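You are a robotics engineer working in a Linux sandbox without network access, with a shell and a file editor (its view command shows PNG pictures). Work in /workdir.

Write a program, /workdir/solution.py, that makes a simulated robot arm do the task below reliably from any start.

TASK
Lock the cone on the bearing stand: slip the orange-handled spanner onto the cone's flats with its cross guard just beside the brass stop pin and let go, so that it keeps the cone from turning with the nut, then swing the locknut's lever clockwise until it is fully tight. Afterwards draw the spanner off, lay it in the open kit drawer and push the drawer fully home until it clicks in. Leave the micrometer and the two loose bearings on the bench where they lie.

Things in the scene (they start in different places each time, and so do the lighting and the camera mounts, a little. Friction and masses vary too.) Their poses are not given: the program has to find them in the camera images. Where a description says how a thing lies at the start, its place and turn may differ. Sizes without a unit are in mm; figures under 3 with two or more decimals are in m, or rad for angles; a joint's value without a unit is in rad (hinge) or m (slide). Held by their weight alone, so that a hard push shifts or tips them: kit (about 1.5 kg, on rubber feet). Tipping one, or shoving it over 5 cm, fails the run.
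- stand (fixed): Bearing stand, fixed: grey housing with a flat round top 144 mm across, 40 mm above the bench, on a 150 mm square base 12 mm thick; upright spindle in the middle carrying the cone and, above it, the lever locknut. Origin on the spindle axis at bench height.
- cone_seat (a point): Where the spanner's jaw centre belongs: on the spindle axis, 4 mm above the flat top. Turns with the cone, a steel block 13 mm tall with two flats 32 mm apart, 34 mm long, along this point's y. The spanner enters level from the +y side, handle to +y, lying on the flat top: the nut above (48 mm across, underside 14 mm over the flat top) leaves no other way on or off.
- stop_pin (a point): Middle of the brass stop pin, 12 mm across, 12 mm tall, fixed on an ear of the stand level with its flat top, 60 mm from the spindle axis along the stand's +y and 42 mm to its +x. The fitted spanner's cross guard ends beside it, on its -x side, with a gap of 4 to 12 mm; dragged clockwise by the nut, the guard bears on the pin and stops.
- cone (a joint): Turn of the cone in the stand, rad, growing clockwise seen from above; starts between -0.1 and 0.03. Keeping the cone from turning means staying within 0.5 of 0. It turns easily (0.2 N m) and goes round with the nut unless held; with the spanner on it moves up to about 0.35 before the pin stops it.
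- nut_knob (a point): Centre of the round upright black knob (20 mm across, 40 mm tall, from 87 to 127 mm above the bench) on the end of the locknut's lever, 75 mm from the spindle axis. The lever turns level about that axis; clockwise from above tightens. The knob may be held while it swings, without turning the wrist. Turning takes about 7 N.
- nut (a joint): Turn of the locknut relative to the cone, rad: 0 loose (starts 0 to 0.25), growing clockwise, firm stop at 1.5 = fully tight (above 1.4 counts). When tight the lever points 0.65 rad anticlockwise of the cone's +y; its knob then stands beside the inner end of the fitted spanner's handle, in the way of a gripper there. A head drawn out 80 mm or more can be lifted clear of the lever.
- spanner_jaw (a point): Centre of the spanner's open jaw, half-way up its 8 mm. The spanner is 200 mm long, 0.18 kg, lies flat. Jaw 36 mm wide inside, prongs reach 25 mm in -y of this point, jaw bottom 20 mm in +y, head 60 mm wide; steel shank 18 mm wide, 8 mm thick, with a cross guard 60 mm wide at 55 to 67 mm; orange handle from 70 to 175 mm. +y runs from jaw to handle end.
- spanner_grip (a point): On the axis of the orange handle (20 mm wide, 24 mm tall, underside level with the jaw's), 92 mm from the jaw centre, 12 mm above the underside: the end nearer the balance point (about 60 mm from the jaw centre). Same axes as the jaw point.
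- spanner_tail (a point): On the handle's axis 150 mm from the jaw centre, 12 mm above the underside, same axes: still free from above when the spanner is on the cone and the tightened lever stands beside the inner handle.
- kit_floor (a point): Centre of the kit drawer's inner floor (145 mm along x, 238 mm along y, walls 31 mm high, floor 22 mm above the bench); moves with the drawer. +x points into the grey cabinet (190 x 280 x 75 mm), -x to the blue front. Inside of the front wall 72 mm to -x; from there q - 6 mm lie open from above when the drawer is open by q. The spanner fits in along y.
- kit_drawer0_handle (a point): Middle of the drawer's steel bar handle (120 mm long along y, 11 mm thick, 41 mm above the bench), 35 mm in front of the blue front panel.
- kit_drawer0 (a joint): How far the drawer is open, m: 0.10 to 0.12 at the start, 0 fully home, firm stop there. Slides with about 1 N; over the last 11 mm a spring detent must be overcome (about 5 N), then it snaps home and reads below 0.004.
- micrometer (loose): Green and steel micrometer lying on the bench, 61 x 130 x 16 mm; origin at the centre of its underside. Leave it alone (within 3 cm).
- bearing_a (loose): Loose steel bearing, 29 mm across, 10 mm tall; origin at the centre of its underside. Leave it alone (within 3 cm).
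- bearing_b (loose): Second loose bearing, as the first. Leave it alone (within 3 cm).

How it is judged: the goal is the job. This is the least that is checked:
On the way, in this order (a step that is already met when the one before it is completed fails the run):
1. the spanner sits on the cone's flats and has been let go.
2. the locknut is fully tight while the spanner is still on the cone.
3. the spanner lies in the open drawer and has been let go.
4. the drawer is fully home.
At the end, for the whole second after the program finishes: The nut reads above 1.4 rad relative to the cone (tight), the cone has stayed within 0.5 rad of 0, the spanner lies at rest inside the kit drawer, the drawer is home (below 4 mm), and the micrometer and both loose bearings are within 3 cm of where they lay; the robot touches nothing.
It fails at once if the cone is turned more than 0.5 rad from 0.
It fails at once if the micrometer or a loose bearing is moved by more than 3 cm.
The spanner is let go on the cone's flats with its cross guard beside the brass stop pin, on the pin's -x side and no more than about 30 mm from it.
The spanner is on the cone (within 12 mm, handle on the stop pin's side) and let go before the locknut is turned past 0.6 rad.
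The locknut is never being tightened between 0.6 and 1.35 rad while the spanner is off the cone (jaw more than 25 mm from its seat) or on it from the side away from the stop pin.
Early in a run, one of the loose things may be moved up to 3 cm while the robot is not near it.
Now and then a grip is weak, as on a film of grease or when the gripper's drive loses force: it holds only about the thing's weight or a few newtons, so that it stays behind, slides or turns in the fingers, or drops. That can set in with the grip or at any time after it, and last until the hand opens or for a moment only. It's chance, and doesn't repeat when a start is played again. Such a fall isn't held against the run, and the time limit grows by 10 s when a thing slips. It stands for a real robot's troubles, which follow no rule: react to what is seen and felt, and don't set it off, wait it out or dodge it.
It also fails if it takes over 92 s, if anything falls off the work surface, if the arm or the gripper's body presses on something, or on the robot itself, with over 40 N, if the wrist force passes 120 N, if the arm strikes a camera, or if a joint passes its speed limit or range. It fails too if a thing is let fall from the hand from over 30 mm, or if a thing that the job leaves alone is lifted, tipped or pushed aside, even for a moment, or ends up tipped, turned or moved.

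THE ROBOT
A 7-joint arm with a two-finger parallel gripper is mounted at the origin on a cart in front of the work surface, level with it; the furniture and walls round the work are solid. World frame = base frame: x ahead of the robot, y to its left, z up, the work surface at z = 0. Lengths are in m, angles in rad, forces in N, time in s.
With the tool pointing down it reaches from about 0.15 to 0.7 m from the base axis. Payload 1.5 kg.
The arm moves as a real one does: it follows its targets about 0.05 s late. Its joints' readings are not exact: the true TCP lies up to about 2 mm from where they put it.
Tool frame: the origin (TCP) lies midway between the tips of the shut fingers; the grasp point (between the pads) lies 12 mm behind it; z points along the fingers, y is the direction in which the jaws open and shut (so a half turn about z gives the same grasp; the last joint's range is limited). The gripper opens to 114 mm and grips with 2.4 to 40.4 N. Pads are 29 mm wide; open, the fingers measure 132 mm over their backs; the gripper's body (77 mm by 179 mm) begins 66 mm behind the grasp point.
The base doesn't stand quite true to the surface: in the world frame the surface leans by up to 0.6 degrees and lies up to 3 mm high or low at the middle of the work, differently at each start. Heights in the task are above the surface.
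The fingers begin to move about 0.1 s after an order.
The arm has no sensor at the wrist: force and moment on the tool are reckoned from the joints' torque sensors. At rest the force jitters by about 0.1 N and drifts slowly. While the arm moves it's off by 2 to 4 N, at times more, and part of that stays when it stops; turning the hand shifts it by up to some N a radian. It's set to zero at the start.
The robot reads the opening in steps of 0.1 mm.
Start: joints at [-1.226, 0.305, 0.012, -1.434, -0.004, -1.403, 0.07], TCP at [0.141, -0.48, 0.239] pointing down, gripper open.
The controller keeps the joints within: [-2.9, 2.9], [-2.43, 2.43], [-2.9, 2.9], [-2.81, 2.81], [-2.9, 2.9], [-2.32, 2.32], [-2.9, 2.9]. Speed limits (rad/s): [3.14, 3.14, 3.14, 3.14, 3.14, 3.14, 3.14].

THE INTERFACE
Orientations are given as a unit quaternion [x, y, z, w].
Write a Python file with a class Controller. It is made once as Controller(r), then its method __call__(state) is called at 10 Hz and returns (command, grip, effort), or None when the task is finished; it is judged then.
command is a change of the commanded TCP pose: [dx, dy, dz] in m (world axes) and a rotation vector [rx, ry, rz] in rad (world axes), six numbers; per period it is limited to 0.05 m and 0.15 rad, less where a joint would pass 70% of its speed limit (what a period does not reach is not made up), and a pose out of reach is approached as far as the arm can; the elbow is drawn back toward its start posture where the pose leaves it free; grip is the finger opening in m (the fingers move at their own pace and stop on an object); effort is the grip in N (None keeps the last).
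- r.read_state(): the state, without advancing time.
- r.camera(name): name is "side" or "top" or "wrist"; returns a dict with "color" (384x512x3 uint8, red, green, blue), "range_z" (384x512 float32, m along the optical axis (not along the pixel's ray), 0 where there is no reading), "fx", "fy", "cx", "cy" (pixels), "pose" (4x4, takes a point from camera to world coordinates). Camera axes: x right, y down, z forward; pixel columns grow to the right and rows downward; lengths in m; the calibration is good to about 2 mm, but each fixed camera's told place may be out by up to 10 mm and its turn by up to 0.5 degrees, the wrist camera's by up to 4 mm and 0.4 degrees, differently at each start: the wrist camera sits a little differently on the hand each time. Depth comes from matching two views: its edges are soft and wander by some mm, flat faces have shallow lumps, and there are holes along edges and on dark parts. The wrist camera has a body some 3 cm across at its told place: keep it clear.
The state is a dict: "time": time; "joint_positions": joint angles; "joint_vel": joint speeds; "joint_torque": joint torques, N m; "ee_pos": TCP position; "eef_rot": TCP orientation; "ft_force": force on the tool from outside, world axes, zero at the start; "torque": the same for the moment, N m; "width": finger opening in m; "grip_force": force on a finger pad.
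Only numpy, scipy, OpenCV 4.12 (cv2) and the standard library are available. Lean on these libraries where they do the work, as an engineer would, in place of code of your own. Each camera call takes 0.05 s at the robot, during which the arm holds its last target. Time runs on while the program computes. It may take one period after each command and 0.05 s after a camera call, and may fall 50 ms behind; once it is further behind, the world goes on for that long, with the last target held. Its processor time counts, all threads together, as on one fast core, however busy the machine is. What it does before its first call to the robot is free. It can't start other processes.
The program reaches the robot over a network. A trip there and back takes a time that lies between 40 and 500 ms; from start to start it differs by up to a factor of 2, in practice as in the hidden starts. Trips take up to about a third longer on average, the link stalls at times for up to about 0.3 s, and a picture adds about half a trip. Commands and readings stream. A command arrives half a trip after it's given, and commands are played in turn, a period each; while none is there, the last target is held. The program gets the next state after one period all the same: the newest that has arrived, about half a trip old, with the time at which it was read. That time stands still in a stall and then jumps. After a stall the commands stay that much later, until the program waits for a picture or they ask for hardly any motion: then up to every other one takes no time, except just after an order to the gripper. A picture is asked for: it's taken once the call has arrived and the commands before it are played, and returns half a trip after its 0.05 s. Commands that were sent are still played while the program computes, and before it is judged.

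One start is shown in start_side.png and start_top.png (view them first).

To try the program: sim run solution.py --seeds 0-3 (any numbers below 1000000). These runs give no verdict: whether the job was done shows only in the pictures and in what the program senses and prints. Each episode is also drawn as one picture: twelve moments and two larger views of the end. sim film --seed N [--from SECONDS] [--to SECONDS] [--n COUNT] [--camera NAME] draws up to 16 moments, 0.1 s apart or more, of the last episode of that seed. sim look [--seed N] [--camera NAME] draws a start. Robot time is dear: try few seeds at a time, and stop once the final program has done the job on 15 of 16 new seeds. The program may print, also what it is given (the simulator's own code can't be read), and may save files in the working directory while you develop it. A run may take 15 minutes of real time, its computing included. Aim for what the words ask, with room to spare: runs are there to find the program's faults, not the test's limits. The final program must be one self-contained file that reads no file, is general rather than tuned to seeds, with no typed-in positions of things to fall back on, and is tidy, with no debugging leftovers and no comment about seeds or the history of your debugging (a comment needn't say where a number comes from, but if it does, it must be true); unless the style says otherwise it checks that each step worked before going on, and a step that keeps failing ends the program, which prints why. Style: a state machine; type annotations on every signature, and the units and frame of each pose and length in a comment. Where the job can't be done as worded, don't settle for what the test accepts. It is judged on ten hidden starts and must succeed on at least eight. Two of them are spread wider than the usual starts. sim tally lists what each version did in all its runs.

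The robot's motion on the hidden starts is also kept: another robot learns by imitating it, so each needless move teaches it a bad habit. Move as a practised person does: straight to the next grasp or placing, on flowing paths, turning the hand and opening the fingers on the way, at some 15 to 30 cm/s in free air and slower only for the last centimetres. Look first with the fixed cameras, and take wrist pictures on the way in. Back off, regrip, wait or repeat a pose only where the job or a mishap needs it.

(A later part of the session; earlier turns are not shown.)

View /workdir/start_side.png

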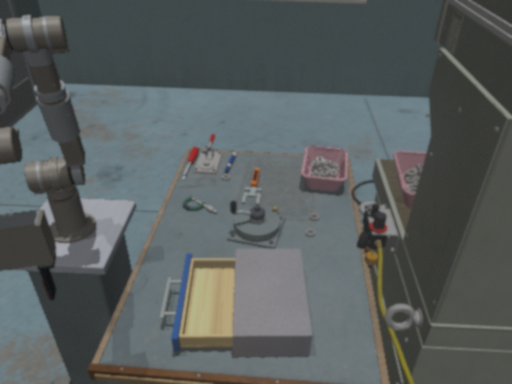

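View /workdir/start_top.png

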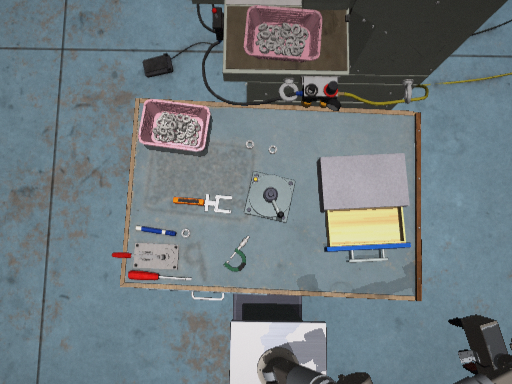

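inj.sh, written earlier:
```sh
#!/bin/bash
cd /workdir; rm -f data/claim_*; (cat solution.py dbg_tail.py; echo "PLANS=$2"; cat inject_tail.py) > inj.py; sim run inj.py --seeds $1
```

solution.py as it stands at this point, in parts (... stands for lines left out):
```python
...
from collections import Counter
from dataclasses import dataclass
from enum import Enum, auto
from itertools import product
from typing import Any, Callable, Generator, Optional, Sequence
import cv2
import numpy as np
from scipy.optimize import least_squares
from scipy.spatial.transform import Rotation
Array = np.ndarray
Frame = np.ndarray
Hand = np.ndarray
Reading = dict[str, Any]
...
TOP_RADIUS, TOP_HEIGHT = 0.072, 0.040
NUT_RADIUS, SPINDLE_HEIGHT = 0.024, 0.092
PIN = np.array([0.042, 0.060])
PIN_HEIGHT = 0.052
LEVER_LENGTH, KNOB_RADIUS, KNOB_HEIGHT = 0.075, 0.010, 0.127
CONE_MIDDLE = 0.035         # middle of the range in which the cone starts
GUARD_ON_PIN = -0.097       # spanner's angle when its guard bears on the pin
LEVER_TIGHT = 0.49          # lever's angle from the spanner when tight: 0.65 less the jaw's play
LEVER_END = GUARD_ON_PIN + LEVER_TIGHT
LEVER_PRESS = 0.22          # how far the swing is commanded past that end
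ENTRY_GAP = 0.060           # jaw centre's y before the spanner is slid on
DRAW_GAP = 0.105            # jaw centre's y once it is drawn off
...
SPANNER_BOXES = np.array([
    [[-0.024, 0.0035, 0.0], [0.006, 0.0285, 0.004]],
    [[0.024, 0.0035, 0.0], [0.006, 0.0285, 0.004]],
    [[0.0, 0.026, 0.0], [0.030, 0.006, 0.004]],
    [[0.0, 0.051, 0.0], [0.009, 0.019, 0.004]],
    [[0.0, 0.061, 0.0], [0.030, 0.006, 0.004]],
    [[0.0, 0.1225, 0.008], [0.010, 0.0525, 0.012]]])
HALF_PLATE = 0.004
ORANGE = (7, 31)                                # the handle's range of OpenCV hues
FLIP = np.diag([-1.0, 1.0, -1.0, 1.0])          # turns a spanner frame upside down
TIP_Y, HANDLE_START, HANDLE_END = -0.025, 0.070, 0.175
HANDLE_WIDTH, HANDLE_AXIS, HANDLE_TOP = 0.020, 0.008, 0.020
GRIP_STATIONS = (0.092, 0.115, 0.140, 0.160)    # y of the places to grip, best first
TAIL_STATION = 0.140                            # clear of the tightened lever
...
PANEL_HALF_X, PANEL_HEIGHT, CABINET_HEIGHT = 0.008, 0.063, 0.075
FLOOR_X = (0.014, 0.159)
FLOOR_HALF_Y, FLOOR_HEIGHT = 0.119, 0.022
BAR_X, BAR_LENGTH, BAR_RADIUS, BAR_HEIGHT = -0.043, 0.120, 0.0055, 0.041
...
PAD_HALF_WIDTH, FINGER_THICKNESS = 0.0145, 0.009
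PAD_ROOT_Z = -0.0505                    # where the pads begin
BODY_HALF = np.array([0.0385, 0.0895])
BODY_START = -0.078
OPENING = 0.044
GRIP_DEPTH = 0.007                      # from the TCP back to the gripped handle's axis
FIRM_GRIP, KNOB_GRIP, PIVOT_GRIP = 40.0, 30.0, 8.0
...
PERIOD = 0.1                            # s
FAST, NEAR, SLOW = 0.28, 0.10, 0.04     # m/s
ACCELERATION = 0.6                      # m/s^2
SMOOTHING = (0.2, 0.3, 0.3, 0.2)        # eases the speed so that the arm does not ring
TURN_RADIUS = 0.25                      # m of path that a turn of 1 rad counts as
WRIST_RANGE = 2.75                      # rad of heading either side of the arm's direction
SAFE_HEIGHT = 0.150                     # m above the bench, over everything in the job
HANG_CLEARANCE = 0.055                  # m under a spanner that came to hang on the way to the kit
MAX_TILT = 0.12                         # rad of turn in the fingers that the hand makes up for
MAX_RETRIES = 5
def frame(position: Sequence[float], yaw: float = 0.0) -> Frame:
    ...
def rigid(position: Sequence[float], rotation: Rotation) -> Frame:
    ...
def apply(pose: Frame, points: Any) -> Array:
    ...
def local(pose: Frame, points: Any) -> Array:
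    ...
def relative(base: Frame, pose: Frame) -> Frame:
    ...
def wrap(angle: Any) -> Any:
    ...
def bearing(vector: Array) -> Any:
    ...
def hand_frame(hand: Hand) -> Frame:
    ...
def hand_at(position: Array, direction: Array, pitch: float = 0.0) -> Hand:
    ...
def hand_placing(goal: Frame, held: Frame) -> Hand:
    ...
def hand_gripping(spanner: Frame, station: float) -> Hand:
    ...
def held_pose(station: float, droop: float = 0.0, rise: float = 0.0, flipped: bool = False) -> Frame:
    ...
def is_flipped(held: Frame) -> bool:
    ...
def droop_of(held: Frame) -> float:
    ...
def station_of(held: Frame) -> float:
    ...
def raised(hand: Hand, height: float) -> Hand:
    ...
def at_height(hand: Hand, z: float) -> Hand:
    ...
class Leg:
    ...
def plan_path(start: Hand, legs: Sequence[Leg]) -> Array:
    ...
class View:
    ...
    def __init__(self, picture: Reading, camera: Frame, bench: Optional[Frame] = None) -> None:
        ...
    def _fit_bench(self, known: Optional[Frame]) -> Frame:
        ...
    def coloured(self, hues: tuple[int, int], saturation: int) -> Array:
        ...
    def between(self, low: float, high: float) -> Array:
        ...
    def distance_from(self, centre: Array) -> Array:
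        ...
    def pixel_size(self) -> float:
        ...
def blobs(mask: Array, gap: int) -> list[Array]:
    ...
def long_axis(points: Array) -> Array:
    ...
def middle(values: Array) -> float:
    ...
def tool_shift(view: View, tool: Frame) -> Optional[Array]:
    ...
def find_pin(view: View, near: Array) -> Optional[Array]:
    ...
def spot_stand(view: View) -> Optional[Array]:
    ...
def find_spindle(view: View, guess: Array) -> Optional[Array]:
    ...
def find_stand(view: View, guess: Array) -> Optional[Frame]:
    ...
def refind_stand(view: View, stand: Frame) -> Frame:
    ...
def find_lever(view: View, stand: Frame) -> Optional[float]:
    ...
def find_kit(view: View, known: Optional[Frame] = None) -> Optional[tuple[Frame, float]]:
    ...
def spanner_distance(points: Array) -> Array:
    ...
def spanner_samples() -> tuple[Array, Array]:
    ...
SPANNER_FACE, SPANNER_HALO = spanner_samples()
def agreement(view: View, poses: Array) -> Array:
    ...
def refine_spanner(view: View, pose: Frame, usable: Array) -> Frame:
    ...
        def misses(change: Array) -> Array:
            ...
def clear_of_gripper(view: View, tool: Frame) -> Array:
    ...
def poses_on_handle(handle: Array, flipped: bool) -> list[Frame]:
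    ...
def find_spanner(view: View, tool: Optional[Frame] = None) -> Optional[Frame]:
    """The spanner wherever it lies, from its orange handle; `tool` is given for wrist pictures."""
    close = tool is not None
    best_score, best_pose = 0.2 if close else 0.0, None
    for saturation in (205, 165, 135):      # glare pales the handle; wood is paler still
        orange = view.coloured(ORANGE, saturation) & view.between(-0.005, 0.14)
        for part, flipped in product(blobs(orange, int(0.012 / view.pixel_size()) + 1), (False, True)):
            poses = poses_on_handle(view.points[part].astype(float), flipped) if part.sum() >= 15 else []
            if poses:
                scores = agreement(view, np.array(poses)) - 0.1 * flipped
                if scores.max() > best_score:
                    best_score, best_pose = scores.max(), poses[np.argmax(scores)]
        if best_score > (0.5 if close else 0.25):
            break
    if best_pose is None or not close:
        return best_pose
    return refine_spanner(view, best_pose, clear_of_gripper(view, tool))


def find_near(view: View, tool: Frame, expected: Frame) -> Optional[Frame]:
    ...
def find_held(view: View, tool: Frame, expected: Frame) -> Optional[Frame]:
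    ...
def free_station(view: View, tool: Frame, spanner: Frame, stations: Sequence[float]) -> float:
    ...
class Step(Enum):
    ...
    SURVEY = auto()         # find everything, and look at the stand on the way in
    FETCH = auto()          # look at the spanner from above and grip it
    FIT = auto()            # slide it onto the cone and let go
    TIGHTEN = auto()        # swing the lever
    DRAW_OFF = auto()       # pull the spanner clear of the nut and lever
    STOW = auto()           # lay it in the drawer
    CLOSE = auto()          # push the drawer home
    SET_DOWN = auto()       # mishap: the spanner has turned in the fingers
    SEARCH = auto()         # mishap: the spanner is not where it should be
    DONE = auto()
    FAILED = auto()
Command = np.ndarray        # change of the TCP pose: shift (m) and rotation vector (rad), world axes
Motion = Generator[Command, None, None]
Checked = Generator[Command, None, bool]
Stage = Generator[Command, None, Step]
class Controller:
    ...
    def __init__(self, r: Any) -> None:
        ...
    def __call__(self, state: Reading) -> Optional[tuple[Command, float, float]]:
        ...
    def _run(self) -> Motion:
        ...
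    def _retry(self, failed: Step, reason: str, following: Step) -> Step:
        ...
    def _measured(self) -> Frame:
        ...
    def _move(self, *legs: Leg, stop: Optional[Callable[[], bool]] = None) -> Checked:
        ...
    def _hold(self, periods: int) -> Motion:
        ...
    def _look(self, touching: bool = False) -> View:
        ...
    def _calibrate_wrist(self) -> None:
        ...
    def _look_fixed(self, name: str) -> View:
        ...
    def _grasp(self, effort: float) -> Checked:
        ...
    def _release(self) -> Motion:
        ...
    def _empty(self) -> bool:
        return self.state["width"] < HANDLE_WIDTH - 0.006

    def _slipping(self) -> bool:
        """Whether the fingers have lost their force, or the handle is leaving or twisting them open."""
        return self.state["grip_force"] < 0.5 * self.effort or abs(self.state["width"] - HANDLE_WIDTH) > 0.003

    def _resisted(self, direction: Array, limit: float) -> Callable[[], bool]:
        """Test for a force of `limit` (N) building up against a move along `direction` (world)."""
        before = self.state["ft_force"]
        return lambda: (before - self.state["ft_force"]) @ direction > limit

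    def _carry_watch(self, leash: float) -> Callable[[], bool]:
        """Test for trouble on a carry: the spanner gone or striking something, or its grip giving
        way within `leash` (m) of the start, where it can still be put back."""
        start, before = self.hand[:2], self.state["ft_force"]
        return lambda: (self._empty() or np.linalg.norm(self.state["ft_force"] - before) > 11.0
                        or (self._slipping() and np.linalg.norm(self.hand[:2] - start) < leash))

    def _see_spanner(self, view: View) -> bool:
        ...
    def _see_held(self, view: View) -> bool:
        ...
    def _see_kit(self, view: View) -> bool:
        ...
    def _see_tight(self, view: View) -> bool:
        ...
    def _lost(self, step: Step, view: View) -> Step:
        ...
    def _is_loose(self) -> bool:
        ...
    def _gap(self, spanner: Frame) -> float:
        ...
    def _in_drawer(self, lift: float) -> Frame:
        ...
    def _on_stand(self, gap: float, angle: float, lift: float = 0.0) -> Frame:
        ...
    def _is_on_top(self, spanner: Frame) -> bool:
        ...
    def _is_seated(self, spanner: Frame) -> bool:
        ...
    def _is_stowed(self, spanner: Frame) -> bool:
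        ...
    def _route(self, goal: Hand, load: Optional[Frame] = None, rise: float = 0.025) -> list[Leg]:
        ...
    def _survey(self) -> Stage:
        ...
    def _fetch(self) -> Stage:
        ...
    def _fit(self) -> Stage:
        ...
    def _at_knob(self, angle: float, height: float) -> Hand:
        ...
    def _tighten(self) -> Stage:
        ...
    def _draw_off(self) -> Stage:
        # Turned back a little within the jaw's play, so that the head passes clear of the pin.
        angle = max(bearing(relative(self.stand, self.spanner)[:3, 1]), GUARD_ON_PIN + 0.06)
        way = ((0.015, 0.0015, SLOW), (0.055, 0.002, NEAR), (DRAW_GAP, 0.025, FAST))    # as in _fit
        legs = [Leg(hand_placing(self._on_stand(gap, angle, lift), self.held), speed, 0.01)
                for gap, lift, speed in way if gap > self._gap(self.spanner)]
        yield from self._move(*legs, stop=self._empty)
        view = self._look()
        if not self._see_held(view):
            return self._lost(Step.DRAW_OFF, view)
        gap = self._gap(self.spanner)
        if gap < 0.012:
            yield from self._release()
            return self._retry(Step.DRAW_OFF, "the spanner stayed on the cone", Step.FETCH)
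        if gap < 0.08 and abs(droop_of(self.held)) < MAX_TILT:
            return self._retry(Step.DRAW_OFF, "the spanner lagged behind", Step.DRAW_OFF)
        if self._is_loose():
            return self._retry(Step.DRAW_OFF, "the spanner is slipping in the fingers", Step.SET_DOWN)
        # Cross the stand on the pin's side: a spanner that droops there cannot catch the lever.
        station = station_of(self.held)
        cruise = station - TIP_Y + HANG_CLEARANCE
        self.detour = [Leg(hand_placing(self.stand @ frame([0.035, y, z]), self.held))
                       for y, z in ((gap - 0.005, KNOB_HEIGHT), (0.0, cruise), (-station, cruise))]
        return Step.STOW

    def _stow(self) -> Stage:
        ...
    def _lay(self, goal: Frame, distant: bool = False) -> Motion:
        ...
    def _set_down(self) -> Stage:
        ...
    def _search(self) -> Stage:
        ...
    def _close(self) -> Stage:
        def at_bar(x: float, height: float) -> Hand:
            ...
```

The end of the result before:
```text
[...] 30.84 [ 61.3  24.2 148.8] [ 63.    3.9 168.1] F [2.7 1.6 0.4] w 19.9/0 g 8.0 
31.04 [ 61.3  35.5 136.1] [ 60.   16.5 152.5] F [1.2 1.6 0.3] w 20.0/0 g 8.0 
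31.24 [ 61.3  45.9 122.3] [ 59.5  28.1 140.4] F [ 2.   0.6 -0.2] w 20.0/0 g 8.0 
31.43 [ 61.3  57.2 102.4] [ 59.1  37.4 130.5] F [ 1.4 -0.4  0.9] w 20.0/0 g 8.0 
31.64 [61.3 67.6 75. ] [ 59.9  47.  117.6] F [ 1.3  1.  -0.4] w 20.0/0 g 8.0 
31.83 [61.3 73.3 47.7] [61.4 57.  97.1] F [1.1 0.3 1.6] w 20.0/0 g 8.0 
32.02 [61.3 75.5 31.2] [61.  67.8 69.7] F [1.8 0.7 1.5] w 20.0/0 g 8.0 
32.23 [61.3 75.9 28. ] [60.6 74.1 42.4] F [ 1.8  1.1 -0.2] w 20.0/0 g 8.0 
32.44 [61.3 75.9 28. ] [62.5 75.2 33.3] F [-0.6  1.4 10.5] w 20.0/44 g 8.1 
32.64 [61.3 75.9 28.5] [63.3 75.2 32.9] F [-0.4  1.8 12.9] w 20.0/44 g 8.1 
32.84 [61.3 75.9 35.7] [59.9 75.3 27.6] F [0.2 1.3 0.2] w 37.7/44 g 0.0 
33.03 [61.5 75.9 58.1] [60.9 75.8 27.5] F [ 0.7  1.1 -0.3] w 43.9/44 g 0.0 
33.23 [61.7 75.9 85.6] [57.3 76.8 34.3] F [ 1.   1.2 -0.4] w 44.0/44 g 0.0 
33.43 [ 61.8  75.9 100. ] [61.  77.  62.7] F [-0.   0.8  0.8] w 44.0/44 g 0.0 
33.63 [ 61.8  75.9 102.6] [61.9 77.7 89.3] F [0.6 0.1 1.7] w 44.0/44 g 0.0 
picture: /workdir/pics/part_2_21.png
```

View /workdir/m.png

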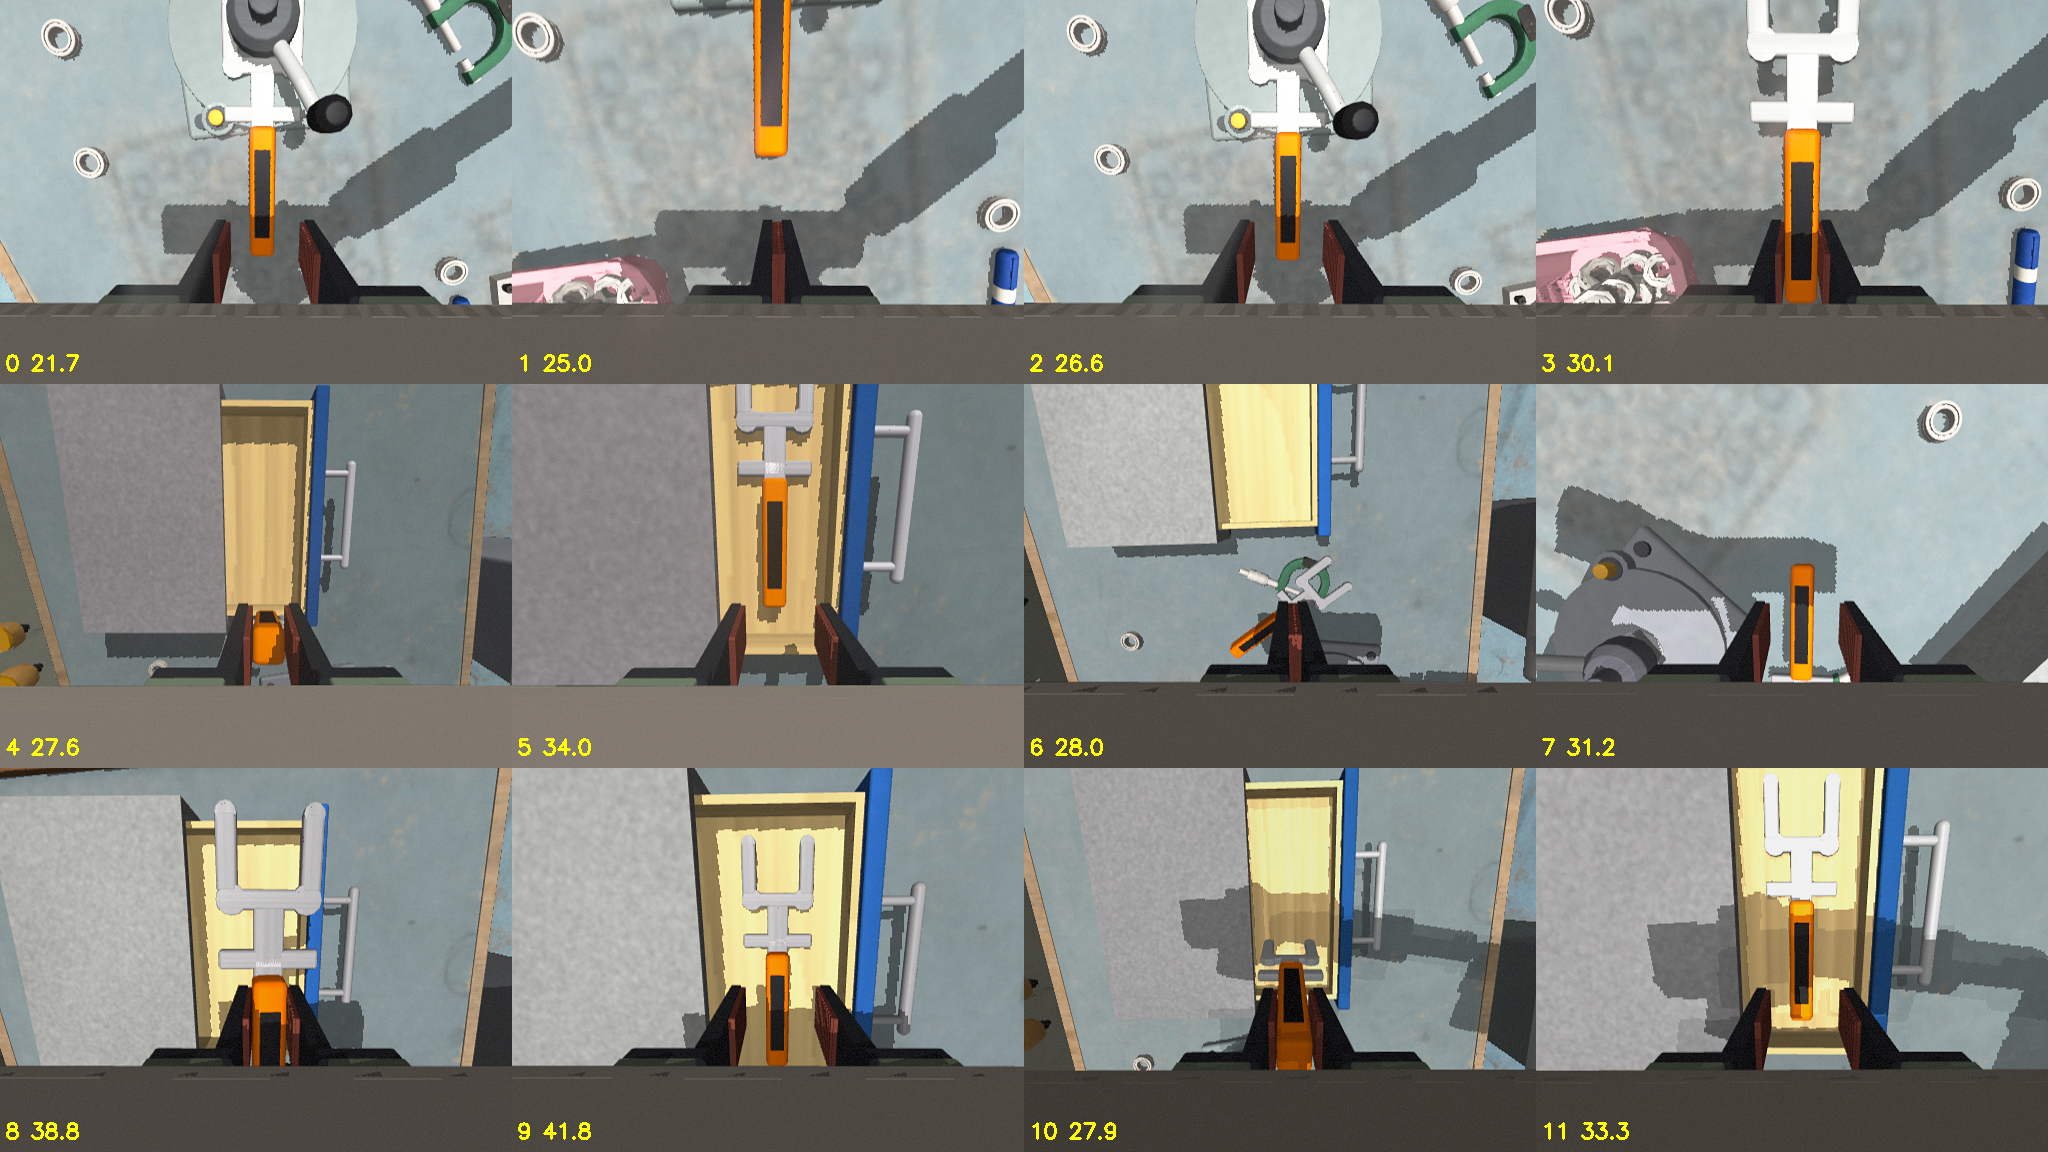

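```bash
cd /workdir; python - <<'E'
s=open('solution.py').read()
def rep(a,b):
    global s
    assert s.count(a)==1,a
    s=s.replace(a,b)
rep("""    return refine_spanner(view, best_pose, clear_of_gripper(view, tool))
""","""    return find_near(view, tool, best_pose)
""")
rep("""        yield from self._move(*legs, stop=self._empty)
        view = self._look()
        if not self._see_held(view):
            return self._lost(Step.DRAW_OFF, view)
""","""        start = self.hand[:2]
        arrived = yield from self._move(*legs, stop=lambda: self._empty() or self._slipping_near(start, 0.012))
        view = self._look(touching=not arrived)
        if not self._see_held(view):
            return self._lost(Step.DRAW_OFF, view)
""")
rep("""                        or (self._slipping() and np.linalg.norm(self.hand[:2] - start) < leash))
""","""                        or self._slipping_near(start, leash))
""")
rep('''    def _resisted(''','''    def _slipping_near(self, start: Array, leash: float) -> bool:
        """Whether the grip gives way within `leash` (m) of `start` (m, world x and y)."""
        return self._slipping() and np.linalg.norm(self.hand[:2] - start) < leash

    def _resisted(''')
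open('solution.py','w').write(s)
E
sed -n '/^class Step/,$p' solution.py; awk 'length>120' solution.py | wc -l
```

```bash
cd /workdir; ./inj.sh 23-26 "[(2,1.2,99,'drive'),(2,0,99,'grease'),(1,1.3,0.5,'grease'),(1,2.9,99,'grease')]"
```

```text
class Step(Enum):
    """States of the job."""
    SURVEY = auto()         # find everything, and look at the stand on the way in
    FETCH = auto()          # look at the spanner from above and grip it
    FIT = auto()            # slide it onto the cone and let go
    TIGHTEN = auto()        # swing the lever
    DRAW_OFF = auto()       # pull the spanner clear of the nut and lever
    STOW = auto()           # lay it in the drawer
    CLOSE = auto()          # push the drawer home
    SET_DOWN = auto()       # mishap: the spanner has turned in the fingers
    SEARCH = auto()         # mishap: the spanner is not where it should be
    DONE = auto()
    FAILED = auto()


Command = np.ndarray        # change of the TCP pose: shift (m) and rotation vector (rad), world axes
Motion = Generator[Command, None, None]
Checked = Generator[Command, None, bool]
Stage = Generator[Command, None, Step]


class Controller:
    """State machine: each step yields one command a period and returns the step that follows."""

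    def __init__(self, r: Any) -> None:
        self.robot = r
        self.state: Reading = {}
        self.script = self._run()
        self.retries: Counter[Step] = Counter()
        self.grip, self.effort = OPENING, FIRM_GRIP     # m, N
        self.hand: Hand = np.zeros(5)                   # last point of the path
        self.target: Frame = np.eye(4)                  # tool frame as commanded so far
        self.trims = 0
        self.mount: Frame = np.eye(4)                   # wrist camera in the tool frame
        self.mount_shift: Frame = np.eye(4)             # told camera frame to the corrected one
        self.tool: Frame = np.eye(4)                    # tool frame at the last wrist picture
        self.home: Hand = np.zeros(5)
        self.bench: Optional[Frame] = None              # work surface as the wrist camera sees it
        self.stand: Frame = np.eye(4)
        self.kit: Frame = np.eye(4)
        self.spanner: Frame = np.eye(4)
        self.rest: Frame = np.eye(4)                    # where the spanner last lay, off the stand
        self.held: Frame = np.eye(4)                    # spanner in the tool frame
        self.detour: list[Leg] = []                     # way past the knob for the next carry
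        self.drawer = 0.0                               # m open
        self.lever = 0.0                                # rad anticlockwise from the stand's +y
        self.swung = False                              # the lever has been swung, but not checked
        self.tight = False

    def __call__(self, state: Reading) -> Optional[tuple[Command, float, float]]:
        self.state = state
        command = next(self.script, None)
        return None if command is None else (command, self.grip, self.effort)

    def _run(self) -> Motion:
        stages: dict[Step, Callable[[], Stage]] = {
            Step.SURVEY: self._survey, Step.FETCH: self._fetch, Step.FIT: self._fit,
            Step.TIGHTEN: self._tighten, Step.DRAW_OFF: self._draw_off, Step.STOW: self._stow,
            Step.CLOSE: self._close, Step.SET_DOWN: self._set_down, Step.SEARCH: self._search}
        step = Step.SURVEY
        while step in stages:
            print(f"{self.state['time']:5.1f} s  {step.name}")
            step = yield from stages[step]()
        print(f"{self.state['time']:5.1f} s  {step.name}")

    def _retry(self, failed: Step, reason: str, following: Step) -> Step:
        """Go on with `following` after a mishap, unless the step has failed too often."""
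        self.retries[failed] += 1
        if self.retries[failed] > MAX_RETRIES:
            print(f"Giving up, {failed.name} keeps failing: {reason}.")
            return Step.FAILED
        print(f"{failed.name}: {reason}.")
        return following

    # -------------------------------------------------------------------------- moving and sensing

    def _measured(self) -> Frame:
        """Tool frame as the joints report it."""
        return rigid(self.state["ee_pos"], Rotation.from_quat(self.state["eef_rot"]))

    def _move(self, *legs: Leg, stop: Optional[Callable[[], bool]] = None) -> Checked:
        """Follow the legs; False if `stop` ended the move early."""
        for hand in plan_path(self.hand, legs):
            if stop is not None and stop():
                yield from self._hold(3)
                return False
            goal = hand_frame(hand)
            turn = Rotation.from_matrix(goal[:3, :3] @ self.target[:3, :3].T).as_rotvec()
            shift = goal[:3, 3] - self.target[:3, 3]
            self.hand, self.target = hand, goal
            yield np.r_[shift, turn]
        return True

    def _hold(self, periods: int) -> Motion:
        for _ in range(periods):
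            yield np.zeros(6)

    def _look(self, touching: bool = False) -> View:
        """Take a wrist picture. In free air, also trim the commanded pose to the measured one:
        by a running mean, as the arm still sways a little, but at once after a move that fell short."""
        picture = self.robot.camera("wrist")
        self.state = self.robot.read_state()
        self.tool = picture["pose"] @ np.linalg.inv(self.mount)
        settled = np.abs(self.state["joint_vel"]).max() < 0.15 and np.linalg.norm(self.state["ft_force"]) < 9.0
        if settled and not touching:
            self.trims += 1
            error = relative(self.target, self._measured())
            share = 1.0 if np.linalg.norm(error[:3, 3]) > 0.008 else 1.0 / min(self.trims, 4)
            turn = Rotation.from_matrix(error[:3, :3]).as_rotvec()
            self.target = self.target @ rigid(share * error[:3, 3], Rotation.from_rotvec(share * turn))
            self.hand = np.r_[self.target[:3, 3], self.hand[3:]]
        return View(picture, picture["pose"] @ self.mount_shift, self.bench)

    def _calibrate_wrist(self) -> None:
        """With the arm at rest and the hand open, find where the wrist camera really sits."""
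        picture = self.robot.camera("wrist")
        self.state = self.robot.read_state()
        self.mount = relative(self._measured(), picture["pose"])
        shift = tool_shift(View(picture, picture["pose"]), self._measured())
        if shift is not None:
            self.mount_shift = relative(self.mount, frame(-shift) @ self.mount)

    def _look_fixed(self, name: str) -> View:
        picture = self.robot.camera(name)
        return View(picture, picture["pose"])

    def _grasp(self, effort: float) -> Checked:
        """Shut the fingers; True once they hold something as wide as the handle or the knob."""
        self.grip, self.effort = 0.0, effort
        deadline = self.state["time"] + 2.5
        while self.state["time"] < deadline and not self._empty():
            yield np.zeros(6)
            if self.state["width"] < HANDLE_WIDTH + 0.004:
                if self.state["grip_force"] > 0.7 * effort:
                    return not self._empty()
                deadline = min(deadline, self.state["time"] + 0.25)
        return False

    def _release(self) -> Motion:
        self.grip = OPENING
        yield from self._hold(3)

    def _empty(self) -> bool:
        return self.state["width"] < HANDLE_WIDTH - 0.006

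    def _slipping(self) -> bool:
        """Whether the fingers have lost their force, or the handle is leaving or twisting them open."""
        return self.state["grip_force"] < 0.5 * self.effort or abs(self.state["width"] - HANDLE_WIDTH) > 0.003

    def _slipping_near(self, start: Array, leash: float) -> bool:
        """Whether the grip gives way within `leash` (m) of `start` (m, world x and y)."""
        return self._slipping() and np.linalg.norm(self.hand[:2] - start) < leash

    def _resisted(self, direction: Array, limit: float) -> Callable[[], bool]:
        """Test for a force of `limit` (N) building up against a move along `direction` (world)."""
        before = self.state["ft_force"]
        return lambda: (before - self.state["ft_force"]) @ direction > limit

    def _carry_watch(self, leash: float) -> Callable[[], bool]:
        """Test for trouble on a carry: the spanner gone or striking something, or its grip giving
        way within `leash` (m) of the start, where it can still be put back."""
        start, before = self.hand[:2], self.state["ft_force"]
        return lambda: (self._empty() or np.linalg.norm(self.state["ft_force"] - before) > 11.0
                        or self._slipping_near(start, leash))

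    def _see_spanner(self, view: View) -> bool:
        """Update where the spanner lies; False if the picture does not show it."""
        spanner = find_near(view, self.tool, self.spanner)
        if spanner is None:
            spanner = find_spanner(view, self.tool)
        if spanner is not None:
            self.spanner = spanner
        return spanner is not None

    def _see_held(self, view: View) -> bool:
        """Update where the spanner sits in the fingers; False if it is no longer in them."""
        held = None if self._empty() else find_held(view, self.tool, self.held)
        if held is not None:
            self.held, self.spanner = held, self.tool @ held
        return held is not None

    def _see_kit(self, view: View) -> bool:
        """Update the kit's frame and the drawer's opening; False if the picture does not show them."""
        kit = find_kit(view, self.kit)
        if kit is not None:
            self.kit, self.drawer = kit
        return kit is not None

    def _see_tight(self, view: View) -> bool:
        """Update the lever's angle; True if, measured from the spanner, it is at the nut's stop."""
        lever = find_lever(view, self.stand)
        if lever is None:
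            return False
        self.lever = lever
        return bool(lever - bearing(relative(self.stand, self.spanner)[:3, 1]) < LEVER_TIGHT + 0.06)

    def _lost(self, step: Step, view: View) -> Step:
        """The step that follows when the spanner has left the fingers."""
        following = Step.FETCH if self._see_spanner(view) else Step.SEARCH
        return self._retry(step, "the spanner slipped out of the fingers", following)

    def _is_loose(self) -> bool:
        """Whether the spanner has turned in the fingers, or their grip is weak."""
        return abs(droop_of(self.held)) > MAX_TILT or self._slipping()

    # -------------------------------------------------------------------------- places

    def _gap(self, spanner: Frame) -> float:
        """Distance (m) of the spanner's jaw centre from the spindle axis."""
        return float(np.hypot(*local(self.stand, spanner[:3, 3])[:2]))

    def _in_drawer(self, lift: float) -> Frame:
        """Spanner in the middle of the drawer's open part, `lift` (m) above the floor, the way
        round that is nearer to the hand's heading."""
        x = (FLOOR_X[0] + PANEL_HALF_X + self.drawer) / 2
        yaw = 0.0 if self.kit[:3, 1] @ hand_frame(self.hand)[:3, 0] < 0 else np.pi
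        return (self.kit @ frame([x, 0.0, FLOOR_HEIGHT + HALF_PLATE + lift], yaw)
                @ frame([0.0, -(TIP_Y + HANDLE_END) / 2, 0.0]))

    def _on_stand(self, gap: float, angle: float, lift: float = 0.0) -> Frame:
        """Spanner pointing at the spindle from `angle` (rad), its jaw centre `gap` (m) from the axis
        and its underside `lift` (m) above the flat top."""
        return self.stand @ frame(np.zeros(3), angle) @ frame([0.0, gap, TOP_HEIGHT + HALF_PLATE + lift])

    def _is_on_top(self, spanner: Frame) -> bool:
        """Whether the spanner lies on the flat top with its head toward the spindle."""
        pose = relative(self.stand, spanner)
        return (self._gap(spanner) < ENTRY_GAP and abs(pose[2, 3] - TOP_HEIGHT - HALF_PLATE) < 0.012
                and abs(bearing(pose[:3, 1])) < 0.4)

    def _is_seated(self, spanner: Frame) -> bool:
        return self._is_on_top(spanner) and self._gap(spanner) < 0.007

    def _is_stowed(self, spanner: Frame) -> bool:
        """Whether the spanner lies within the drawer's walls, low enough to pass into the cabinet."""
        points = np.vstack([SPANNER_FACE, SPANNER_FACE * [1.0, 1.0, 0.0] - [0.0, 0.0, HALF_PLATE]])
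        x, y, z = local(self.kit, apply(spanner, points)).T
        return bool(x.min() > FLOOR_X[0] - 0.002 and x.max() < FLOOR_X[1] + 0.002
                    and np.abs(y).max() < FLOOR_HALF_Y + 0.002
                    and abs(z.min() - FLOOR_HEIGHT) < 0.006 and z.max() < PANEL_HEIGHT + 0.004)

    def _route(self, goal: Hand, load: Optional[Frame] = None, rise: float = 0.025) -> list[Leg]:
        """Legs to `goal` that start straight up by as much as `rise` (m) if it lies higher, and lift
        the fingers, or the spanner held at `load` (tool frame), over the stand and the kit."""
        start = raised(self.hand, np.clip(goal[2] - self.hand[2], 0.0, rise))
        if load is None:
            body = np.array([[x, y, 0.0] for x in (-0.015, 0.015) for y in (-0.03, 0.0, 0.03)])
        else:
            body = apply(load, SPANNER_FACE * [1.0, 1.0, 0.0] - [0.0, 0.0, HALF_PLATE])
        hands = np.linspace(start, goal, 25)
        swept = np.array([apply(hand_frame(hand), body) for hand in hands])
        at_stand, at_kit = local(self.stand, swept), local(self.kit, swept)
        radius = np.hypot(at_stand[..., 0], at_stand[..., 1])
        knob = LEVER_LENGTH * np.array([-np.sin(self.lever), np.cos(self.lever)])
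        share = np.clip(at_stand[..., :2] @ knob / LEVER_LENGTH ** 2, 0.0, 1.0)
        from_lever = np.linalg.norm(at_stand[..., :2] - share[..., None] * knob, axis=-1)
        over_kit = (np.abs(at_kit[..., 1]) < 0.15) & (at_kit[..., 0] > -0.06) & (at_kit[..., 0] < 0.33)
        tops = np.select(
            [np.linalg.norm(at_stand[..., :2] - knob, axis=-1) < KNOB_RADIUS + 0.012,
             (radius < NUT_RADIUS + 0.008) | (from_lever < 0.012), over_kit, radius < TOP_RADIUS + 0.022],
            [KNOB_HEIGHT, SPINDLE_HEIGHT, CABINET_HEIGHT, PIN_HEIGHT], -1.0)
        lacking = (tops + np.where(tops > PIN_HEIGHT, 0.015, 0.003) - at_stand[..., 2]).max(axis=1)
        blocked = np.flatnonzero(lacking > 0.0)
        if len(blocked) == 0:
            return [Leg(start), Leg(goal)]
        z = np.max((hands[:, 2] + lacking)[blocked])
        first = hands[max(blocked[0] - 2, 0)]
        last = hands[min(blocked[-1] + 2, len(hands) - 1)]
        return [Leg(start), Leg(at_height(first, max(z, first[2]))), Leg(at_height(last, max(z, last[2]))),
                Leg(goal)]

    # -------------------------------------------------------------------------- steps

    def _survey(self) -> Stage:
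        self.target = self._measured()
        self.hand = self.home = hand_at(self.target[:3, 3], self.target[:3, 0])
        top = self._look_fixed("top")
        place, kit, spanner = spot_stand(top), find_kit(top), find_spanner(top)
        if place is None or kit is None:
            yield from self._hold(1)
            return self._retry(Step.SURVEY, "the stand or the kit is not seen", Step.SURVEY)
        self._calibrate_wrist()

        facing = self.target[:3, 0] if spanner is None else -spanner[:3, 1]
        lookout = hand_at(place + [0.0, 0.0, SAFE_HEIGHT + 0.02], facing)
        lookout[:2] -= hand_frame(lookout)[:2, :3] @ self.mount[:3, 3]      # camera over the spindle
        yield from self._move(Leg(lookout))
        view = self._look()
        stand = find_stand(view, place)
        lever = None if stand is None else find_lever(view, stand)
        if lever is None:
            yield from self._move(Leg(self.home))
            return self._retry(Step.SURVEY, "the stand is not seen from the wrist", Step.SURVEY)
        correction = frame(stand[:3, 3] - place)        # the top camera's error in place
        self.bench, self.stand, self.lever = view.bench, stand, lever
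        self.kit, self.drawer = correction @ kit[0], kit[1]
        if spanner is None:
            return self._retry(Step.SURVEY, "the spanner is not seen", Step.SEARCH)
        self.spanner = correction @ spanner
        return Step.FETCH

    def _fetch(self) -> Stage:
        by_lever = (self.swung or self.tight) and self._is_on_top(self.spanner)
        stations = [s for s in GRIP_STATIONS if s >= TAIL_STATION or not by_lever]
        self.grip = OPENING
        hover = raised(hand_gripping(self.spanner, stations[0]), 0.06 if by_lever else 0.08)
        hover[4] = 0.0
        if self.swung:      # the open fingers back off the knob first
            back = self.hand - np.r_[0.04 * hand_frame(self.hand)[:3, 0], 0.0, 0.0]
            yield from self._move(Leg(back, blend=0.015), Leg(hover))
        else:
            yield from self._move(*self._route(hover))
        view = self._look()
        spanner = find_spanner(view, self.tool)
        if spanner is None:
            return self._retry(Step.FETCH, "the spanner is not seen", Step.SEARCH)
        self.spanner = spanner
        if not self._is_on_top(spanner):
            self.rest = spanner
        if self.swung:
            self.swung, self.tight = False, self._see_tight(view)
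            if not self.tight:
                return self._retry(Step.TIGHTEN, "the lever is not seen at its stop", Step.TIGHTEN)
        if self.tight:
            self._see_kit(view)
            if self._is_stowed(spanner):
                return Step.CLOSE

        station = free_station(view, self.tool, spanner, stations)
        grasp = hand_gripping(spanner, station)
        yield from self._move(Leg(raised(grasp, 0.035)), Leg(grasp, NEAR))
        if not (yield from self._grasp(FIRM_GRIP)):
            yield from self._release()
            return self._retry(Step.FETCH, "no firm grip on the handle", Step.FETCH)
        self.held = held_pose(station, np.arcsin(spanner[2, 1]) - grasp[4], flipped=spanner[2, 2] < 0)
        if not self.tight:
            return Step.FIT
        return Step.DRAW_OFF if self._is_on_top(spanner) else Step.STOW

    def _fit(self) -> Stage:
        entry = hand_placing(self._on_stand(ENTRY_GAP, CONE_MIDDLE, 0.016), self.held)
        on_top = self._is_on_top(self.spanner)
        on_flats = on_top and self._gap(self.spanner) < 0.015
        arrived = True
        if not on_top:
            arrived = yield from self._move(*self._route(entry, self.held), stop=self._carry_watch(np.inf))
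        elif not on_flats:
            yield from self._move(Leg(raised(entry, -0.014), NEAR, 0.005), Leg(entry, NEAR))
        view = self._look(touching=on_flats)
        if not self._see_held(view):
            return self._lost(Step.FIT, view)
        if not on_flats and self._is_loose():
            return self._retry(Step.FIT, "the spanner is slipping in the fingers", Step.SET_DOWN)
        if not arrived:
            return self._retry(Step.FIT, "the carry was disturbed", Step.FIT)
        self.stand = refind_stand(view, self.stand)

        way = ((ENTRY_GAP - 0.004, 0.003, NEAR), (0.046, 0.003, NEAR), (0.028, 0.003, SLOW),
               (0.004, 0.002, 1.5 * SLOW), (0.0, 0.001, SLOW))      # gap (m), lift (m), speed (m/s)
        legs = [Leg(hand_placing(self._on_stand(gap, CONE_MIDDLE, lift), self.held), speed, 0.006)
                for gap, lift, speed in (way[-1:] if on_flats else way)]
        yield from self._move(*legs, stop=self._resisted(-self.stand[:3, 1], 14.0))
        view = self._look(touching=True)
        if not self._see_held(view):
            return self._lost(Step.FIT, view)
        if not self._is_seated(self.spanner):
            return self._retry(Step.FIT, "the spanner did not go fully onto the flats", Step.FIT)
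        yield from self._release()
        return Step.TIGHTEN

    def _at_knob(self, angle: float, height: float) -> Hand:
        """Hand at the knob with the lever at `angle` (rad), the TCP `height` (m) above the bench.
        It turns with the lever, so that a pad pushes the knob and the knob does not roll out."""
        place = apply(self.stand @ frame(np.zeros(3), angle), [0.0, LEVER_LENGTH, height])
        return hand_at(place, -(self.stand @ frame(np.zeros(3), angle - LEVER_END))[:3, 1])

    def _tighten(self) -> Stage:
        hover = self._at_knob(self.lever, SAFE_HEIGHT)
        clear = at_height(self.hand + 0.2 * (hover - self.hand) * [0, 0, 0, 1, 1], hover[2] - 0.012)
        self.grip = OPENING
        yield from self._move(Leg(clear), Leg(hover))
        view = self._look()
        lever = find_lever(view, self.stand)
        if not (self._see_spanner(view) and self._is_seated(self.spanner)):
            return self._retry(Step.TIGHTEN, "the spanner is not seen on the cone", Step.FETCH)
        if lever is None:
            return self._retry(Step.TIGHTEN, "the knob is not seen", Step.TIGHTEN)
        self.lever = lever

        height = KNOB_HEIGHT - 0.027
        yield from self._move(Leg(self._at_knob(lever, KNOB_HEIGHT + 0.012), blend=0.012),
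                              Leg(self._at_knob(lever, height), NEAR))
        if not (yield from self._grasp(KNOB_GRIP)):
            yield from self._release()
            return self._retry(Step.TIGHTEN, "no firm grip on the knob", Step.TIGHTEN)

        # The arm yields about 1 mm per N, so the path runs past the stop to press the nut home.
        end = LEVER_END - LEVER_PRESS
        angles = np.linspace(lever, end, int(abs(lever - end) / 0.08) + 2)[1:]
        legs = [Leg(self._at_knob(angle, height), FAST if angle > LEVER_END else 2 * SLOW) for angle in angles]
        onward = (self.stand @ frame(np.zeros(3), LEVER_END))[:3, 0]
        stopped = self._resisted(onward, 22.0)
        yield from self._move(*legs, stop=lambda: self._empty() or stopped())
        self.spanner = self._on_stand(0.0, GUARD_ON_PIN)
        if self._empty():
            self.lever = float(bearing(local(self.stand, self.state["ee_pos"])))
            return self._retry(Step.TIGHTEN, "the knob slipped out of the fingers", Step.TIGHTEN)
        self.lever = max(LEVER_END - 0.02, float(bearing(local(self.stand, self.hand[:3]))))
        yield from self._move(Leg(self._at_knob(self.lever, height)))       # ease off before letting go
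        self.grip, self.swung = OPENING, True
        yield from self._hold(1)
        return Step.FETCH

    def _draw_off(self) -> Stage:
        # Turned back a little within the jaw's play, so that the head passes clear of the pin.
        angle = max(bearing(relative(self.stand, self.spanner)[:3, 1]), GUARD_ON_PIN + 0.06)
        way = ((0.015, 0.0015, SLOW), (0.055, 0.002, NEAR), (DRAW_GAP, 0.025, FAST))    # as in _fit
        legs = [Leg(hand_placing(self._on_stand(gap, angle, lift), self.held), speed, 0.01)
                for gap, lift, speed in way if gap > self._gap(self.spanner)]
        start = self.hand[:2]
        arrived = yield from self._move(*legs, stop=lambda: self._empty() or self._slipping_near(start, 0.012))
        view = self._look(touching=not arrived)
        if not self._see_held(view):
            return self._lost(Step.DRAW_OFF, view)
        gap = self._gap(self.spanner)
        if gap < 0.012:
            yield from self._release()
            return self._retry(Step.DRAW_OFF, "the spanner stayed on the cone", Step.FETCH)
        if gap < 0.08 and abs(droop_of(self.held)) < MAX_TILT:
            return self._retry(Step.DRAW_OFF, "the spanner lagged behind", Step.DRAW_OFF)
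        if self._is_loose():
            return self._retry(Step.DRAW_OFF, "the spanner is slipping in the fingers", Step.SET_DOWN)
        # Cross the stand on the pin's side: a spanner that droops there cannot catch the lever.
        station = station_of(self.held)
        cruise = station - TIP_Y + HANG_CLEARANCE
        self.detour = [Leg(hand_placing(self.stand @ frame([0.035, y, z]), self.held))
                       for y, z in ((gap - 0.005, KNOB_HEIGHT), (0.0, cruise), (-station, cruise))]
        return Step.STOW

    def _stow(self) -> Stage:
        # High enough for the spanner to swing clear if it droops; lower, it could wedge against the kit.
        station = station_of(self.held)
        goal = hand_placing(self._in_drawer(station - TIP_Y + HANG_CLEARANCE - FLOOR_HEIGHT), held_pose(station))
        legs = [*self.detour, Leg(goal)] if self.detour else self._route(goal, held_pose(station, np.pi / 2), np.inf)
        self.detour = []
        arrived = yield from self._move(*legs, stop=self._carry_watch(0.0 if self._is_loose() else 0.06))
        view = self._look()
        if not self._see_held(view):
            return self._lost(Step.STOW, view)
        if not arrived:
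            beside_rest = np.linalg.norm(local(self.rest, self.hand[:3])[:2] - [0.0, station]) < 0.07
            go_back = self._is_loose() and (beside_rest or local(self.stand, self.hand[:3])[1] > 0.15)
            return self._retry(Step.STOW, "the carry was disturbed", Step.SET_DOWN if go_back else Step.STOW)
        if not self._see_kit(view):
            return self._retry(Step.STOW, "the drawer is not seen", Step.STOW)
        yield from self._lay(self._in_drawer(0.0))
        yield from self._move(Leg(at_height(self.hand, max(self.hand[2], self.kit[2, 3] + PANEL_HEIGHT + 0.04))))
        view = self._look()
        self._see_kit(view)
        if not (self._see_spanner(view) and self._is_stowed(self.spanner)):
            return self._retry(Step.STOW, "the spanner is not seen lying in the drawer", Step.FETCH)
        return Step.CLOSE

    def _lay(self, goal: Frame, distant: bool = False) -> Motion:
        """Lay the spanner at `goal` (world), which may be `distant`, and let go. One that hangs head
        down is stood on its prongs and lowered about them with a light grip, turning level."""
        droop, station = droop_of(self.held), station_of(self.held)
        if abs(droop) <= MAX_TILT:
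            lift = 0.001 + (HANDLE_TOP - HALF_PLATE) * is_flipped(self.held)
            down = raised(hand_placing(goal, self.held), lift)
            legs = [Leg(raised(down, 0.045)), Leg(raised(down, 0.012), 1.5 * NEAR), Leg(down, SLOW)]
        else:
            self.effort = PIVOT_GRIP
            legs = []
            for angle in np.linspace(np.clip(droop, 0.0, 1.9), 0.0, 8):
                tipped = goal @ rigid([0.0, TIP_Y, 0.0], Rotation.from_rotvec([angle, 0.0, 0.0]))
                lean = max(min(droop - angle, angle - 0.5, 0.5), 0.0)   # rad; tips a steep spanner over
                place = apply(tipped, [0.0, station - TIP_Y, 0.002])
                legs.append(Leg(hand_at(place, -goal[:3, 1], -lean), 1.5 * NEAR))
            legs.insert(0, Leg(raised(legs[0].hand, 0.02)))
        if np.linalg.norm(legs[0].hand[:2] - self.hand[:2]) < 0.02:        # already there: only down
            legs = [leg for leg in legs[:-1] if leg.hand[2] < self.hand[2]] + legs[-1:]
        elif distant:
            legs[:1] = self._route(legs[0].hand, self.held)
        landed = self._resisted(np.array([0.0, 0.0, -1.0]), 20.0)
        yield from self._move(*legs, stop=lambda: self._empty() or landed())
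        yield from self._release()
        self.spanner = goal

    def _set_down(self) -> Stage:
        yield from self._lay(self.rest, distant=True)
        return Step.FETCH

    def _search(self) -> Stage:
        self.grip = OPENING
        lookout = at_height(self.hand, max(self.hand[2], self.stand[2, 3] + SAFE_HEIGHT + 0.03))
        lookout[4] = 0.0
        yield from self._move(Leg(lookout))
        spanner = find_spanner(self._look(), self.tool)
        for name in ("top", "side"):
            if spanner is None:
                spanner = find_spanner(self._look_fixed(name))
        if spanner is None:     # the arm may be hiding it
            yield from self._move(Leg(self.hand + 0.5 * (self.home - self.hand)))
            return self._retry(Step.SEARCH, "the spanner is not found", Step.SEARCH)
        self.spanner = spanner
        return Step.FETCH

    def _close(self) -> Stage:
        def at_bar(x: float, height: float) -> Hand:
            """Hand with its shut fingers `x` (m, kit frame) past first touch on the bar."""
            place = [BAR_X - BAR_RADIUS - FINGER_THICKNESS + x, 0.0, height]
            return hand_at(apply(self.kit, place), facing)

        facing = -self._in_drawer(0.0)[:3, 1]
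        self.grip, self.effort = 0.0, KNOB_GRIP
        height = BAR_HEIGHT - 0.014
        press = 0.005 + 0.003 * self.retries[Step.CLOSE]    # m past home, as the arm yields at the detent
        yield from self._move(Leg(at_bar(-0.02, PANEL_HEIGHT + 0.025), blend=0.03), Leg(at_bar(-0.02, height), blend=0.015),
                              Leg(at_bar(0.004, height), 0.6 * NEAR), Leg(at_bar(self.drawer - 0.012, height), 1.5 * NEAR),
                              Leg(at_bar(self.drawer + press, height), SLOW), stop=self._resisted(self.kit[:3, 0], 14.0))
        yield from self._hold(1)
        away = self.hand - np.r_[0.025 * self.kit[:3, 0], 0.0, 0.0]
        yield from self._move(Leg(raised(away, 0.01), NEAR), Leg(raised(away, 0.08)))
        if not self._see_kit(self._look()):
            return self._retry(Step.CLOSE, "the drawer is not seen", Step.CLOSE)
        if self.drawer > 0.004:
            return self._retry(Step.CLOSE, "the drawer is not home", Step.CLOSE)
        return Step.DONE
3
```

```text
seed 23: ran (36.8 s, 0.2 s of it while the program computed)
  peaks (forces smoothed over 0.04 s; joint_speed as a share of its limit): {'wrist_N': 9.04, 'joint_speed': 0.77}
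  printed:
    PLAN (2, 1.2, 99, 'drive')
      0.0 s  SURVEY
      4.1 s  FETCH
      7.7 s  FIT
     11.8 s  TIGHTEN
     20.0 s  FETCH
     23.0 s  DRAW_OFF
     24.8 s  STOW
     31.1 s  CLOSE
     35.4 s  DONE
    saved run_1799222871.38.pkl shift [ 0.0009 -0.0003  0.0026] drawer -0.0004 lever 0.389
seed 24: ran (40.88 s, 0.28 s of it while the program computed)
  peaks (forces smoothed over 0.04 s; joint_speed as a share of its limit): {'wrist_N': 15.95, 'joint_speed': 0.39}
  printed:
    PLAN (1, 2.9, 99, 'grease')
      0.0 s  SURVEY
      4.1 s  FETCH
      7.6 s  FIT
     11.4 s  TIGHTEN
     19.7 s  FETCH
     22.6 s  DRAW_OFF
    DRAW_OFF: the spanner stayed on the cone.
     23.7 s  FETCH
     26.4 s  DRAW_OFF
     28.4 s  STOW
     35.1 s  CLOSE
     39.5 s  DONE
    saved run_1799222880.59.pkl shift [-0.0034  0.0031 -0.0017] drawer -0.0005 lever 0.402
seed 25: ran (51.23 s, 0.38 s of it while the program computed)
  peaks (forces smoothed over 0.04 s; joint_speed as a share of its limit): {'wrist_N': 17.51, 'joint_speed': 0.42}
  printed:
    PLAN (2, 0, 99, 'grease')
      0.0 s  SURVEY
      3.9 s  FETCH
      7.2 s  FIT
     11.2 s  TIGHTEN
     19.6 s  FETCH
    TIGHTEN: the lever is not seen at its stop.
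     21.0 s  TIGHTEN
     26.6 s  FETCH
     29.5 s  DRAW_OFF
    DRAW_OFF: the spanner stayed on the cone.
     30.5 s  FETCH
     33.1 s  DRAW_OFF
    DRAW_OFF: the spanner stayed on the cone.
     34.2 s  FETCH
     37.0 s  DRAW_OFF
     39.0 s  STOW
     45.5 s  CLOSE
     49.9 s  DONE
    saved run_1799222896.54.pkl shift [ 0.002   0.0029 -0.0005] drawer -0.0005 lever 0.393
seed 26: ran (43.04 s, 0.39 s of it while the program computed)
  peaks (forces smoothed over 0.04 s; joint_speed as a share of its limit): {'wrist_N': 15.73, 'joint_speed': 0.39}
  printed:
    PLAN (1, 1.3, 0.5, 'grease')
      0.0 s  SURVEY
      3.8 s  FETCH
      7.2 s  FIT
    FIT: the spanner is slipping in the fingers.
      8.7 s  SET_DOWN
     11.2 s  FETCH
     14.2 s  FIT
     17.9 s  TIGHTEN
     26.0 s  FETCH
     29.0 s  DRAW_OFF
     31.1 s  STOW
     37.3 s  CLOSE
     41.7 s  DONE
    saved run_1799222885.90.pkl shift [0.0029 0.0011 0.0004] drawer -0.0004 lever 0.396
seed 23 drawn, picture: /workdir/pics/film_34_23.png
seed 24 drawn, picture: /workdir/pics/film_34_24.png
seed 25 drawn, picture: /workdir/pics/film_34_25.png
seed 26 drawn, picture: /workdir/pics/film_34_26.png
4 run
```

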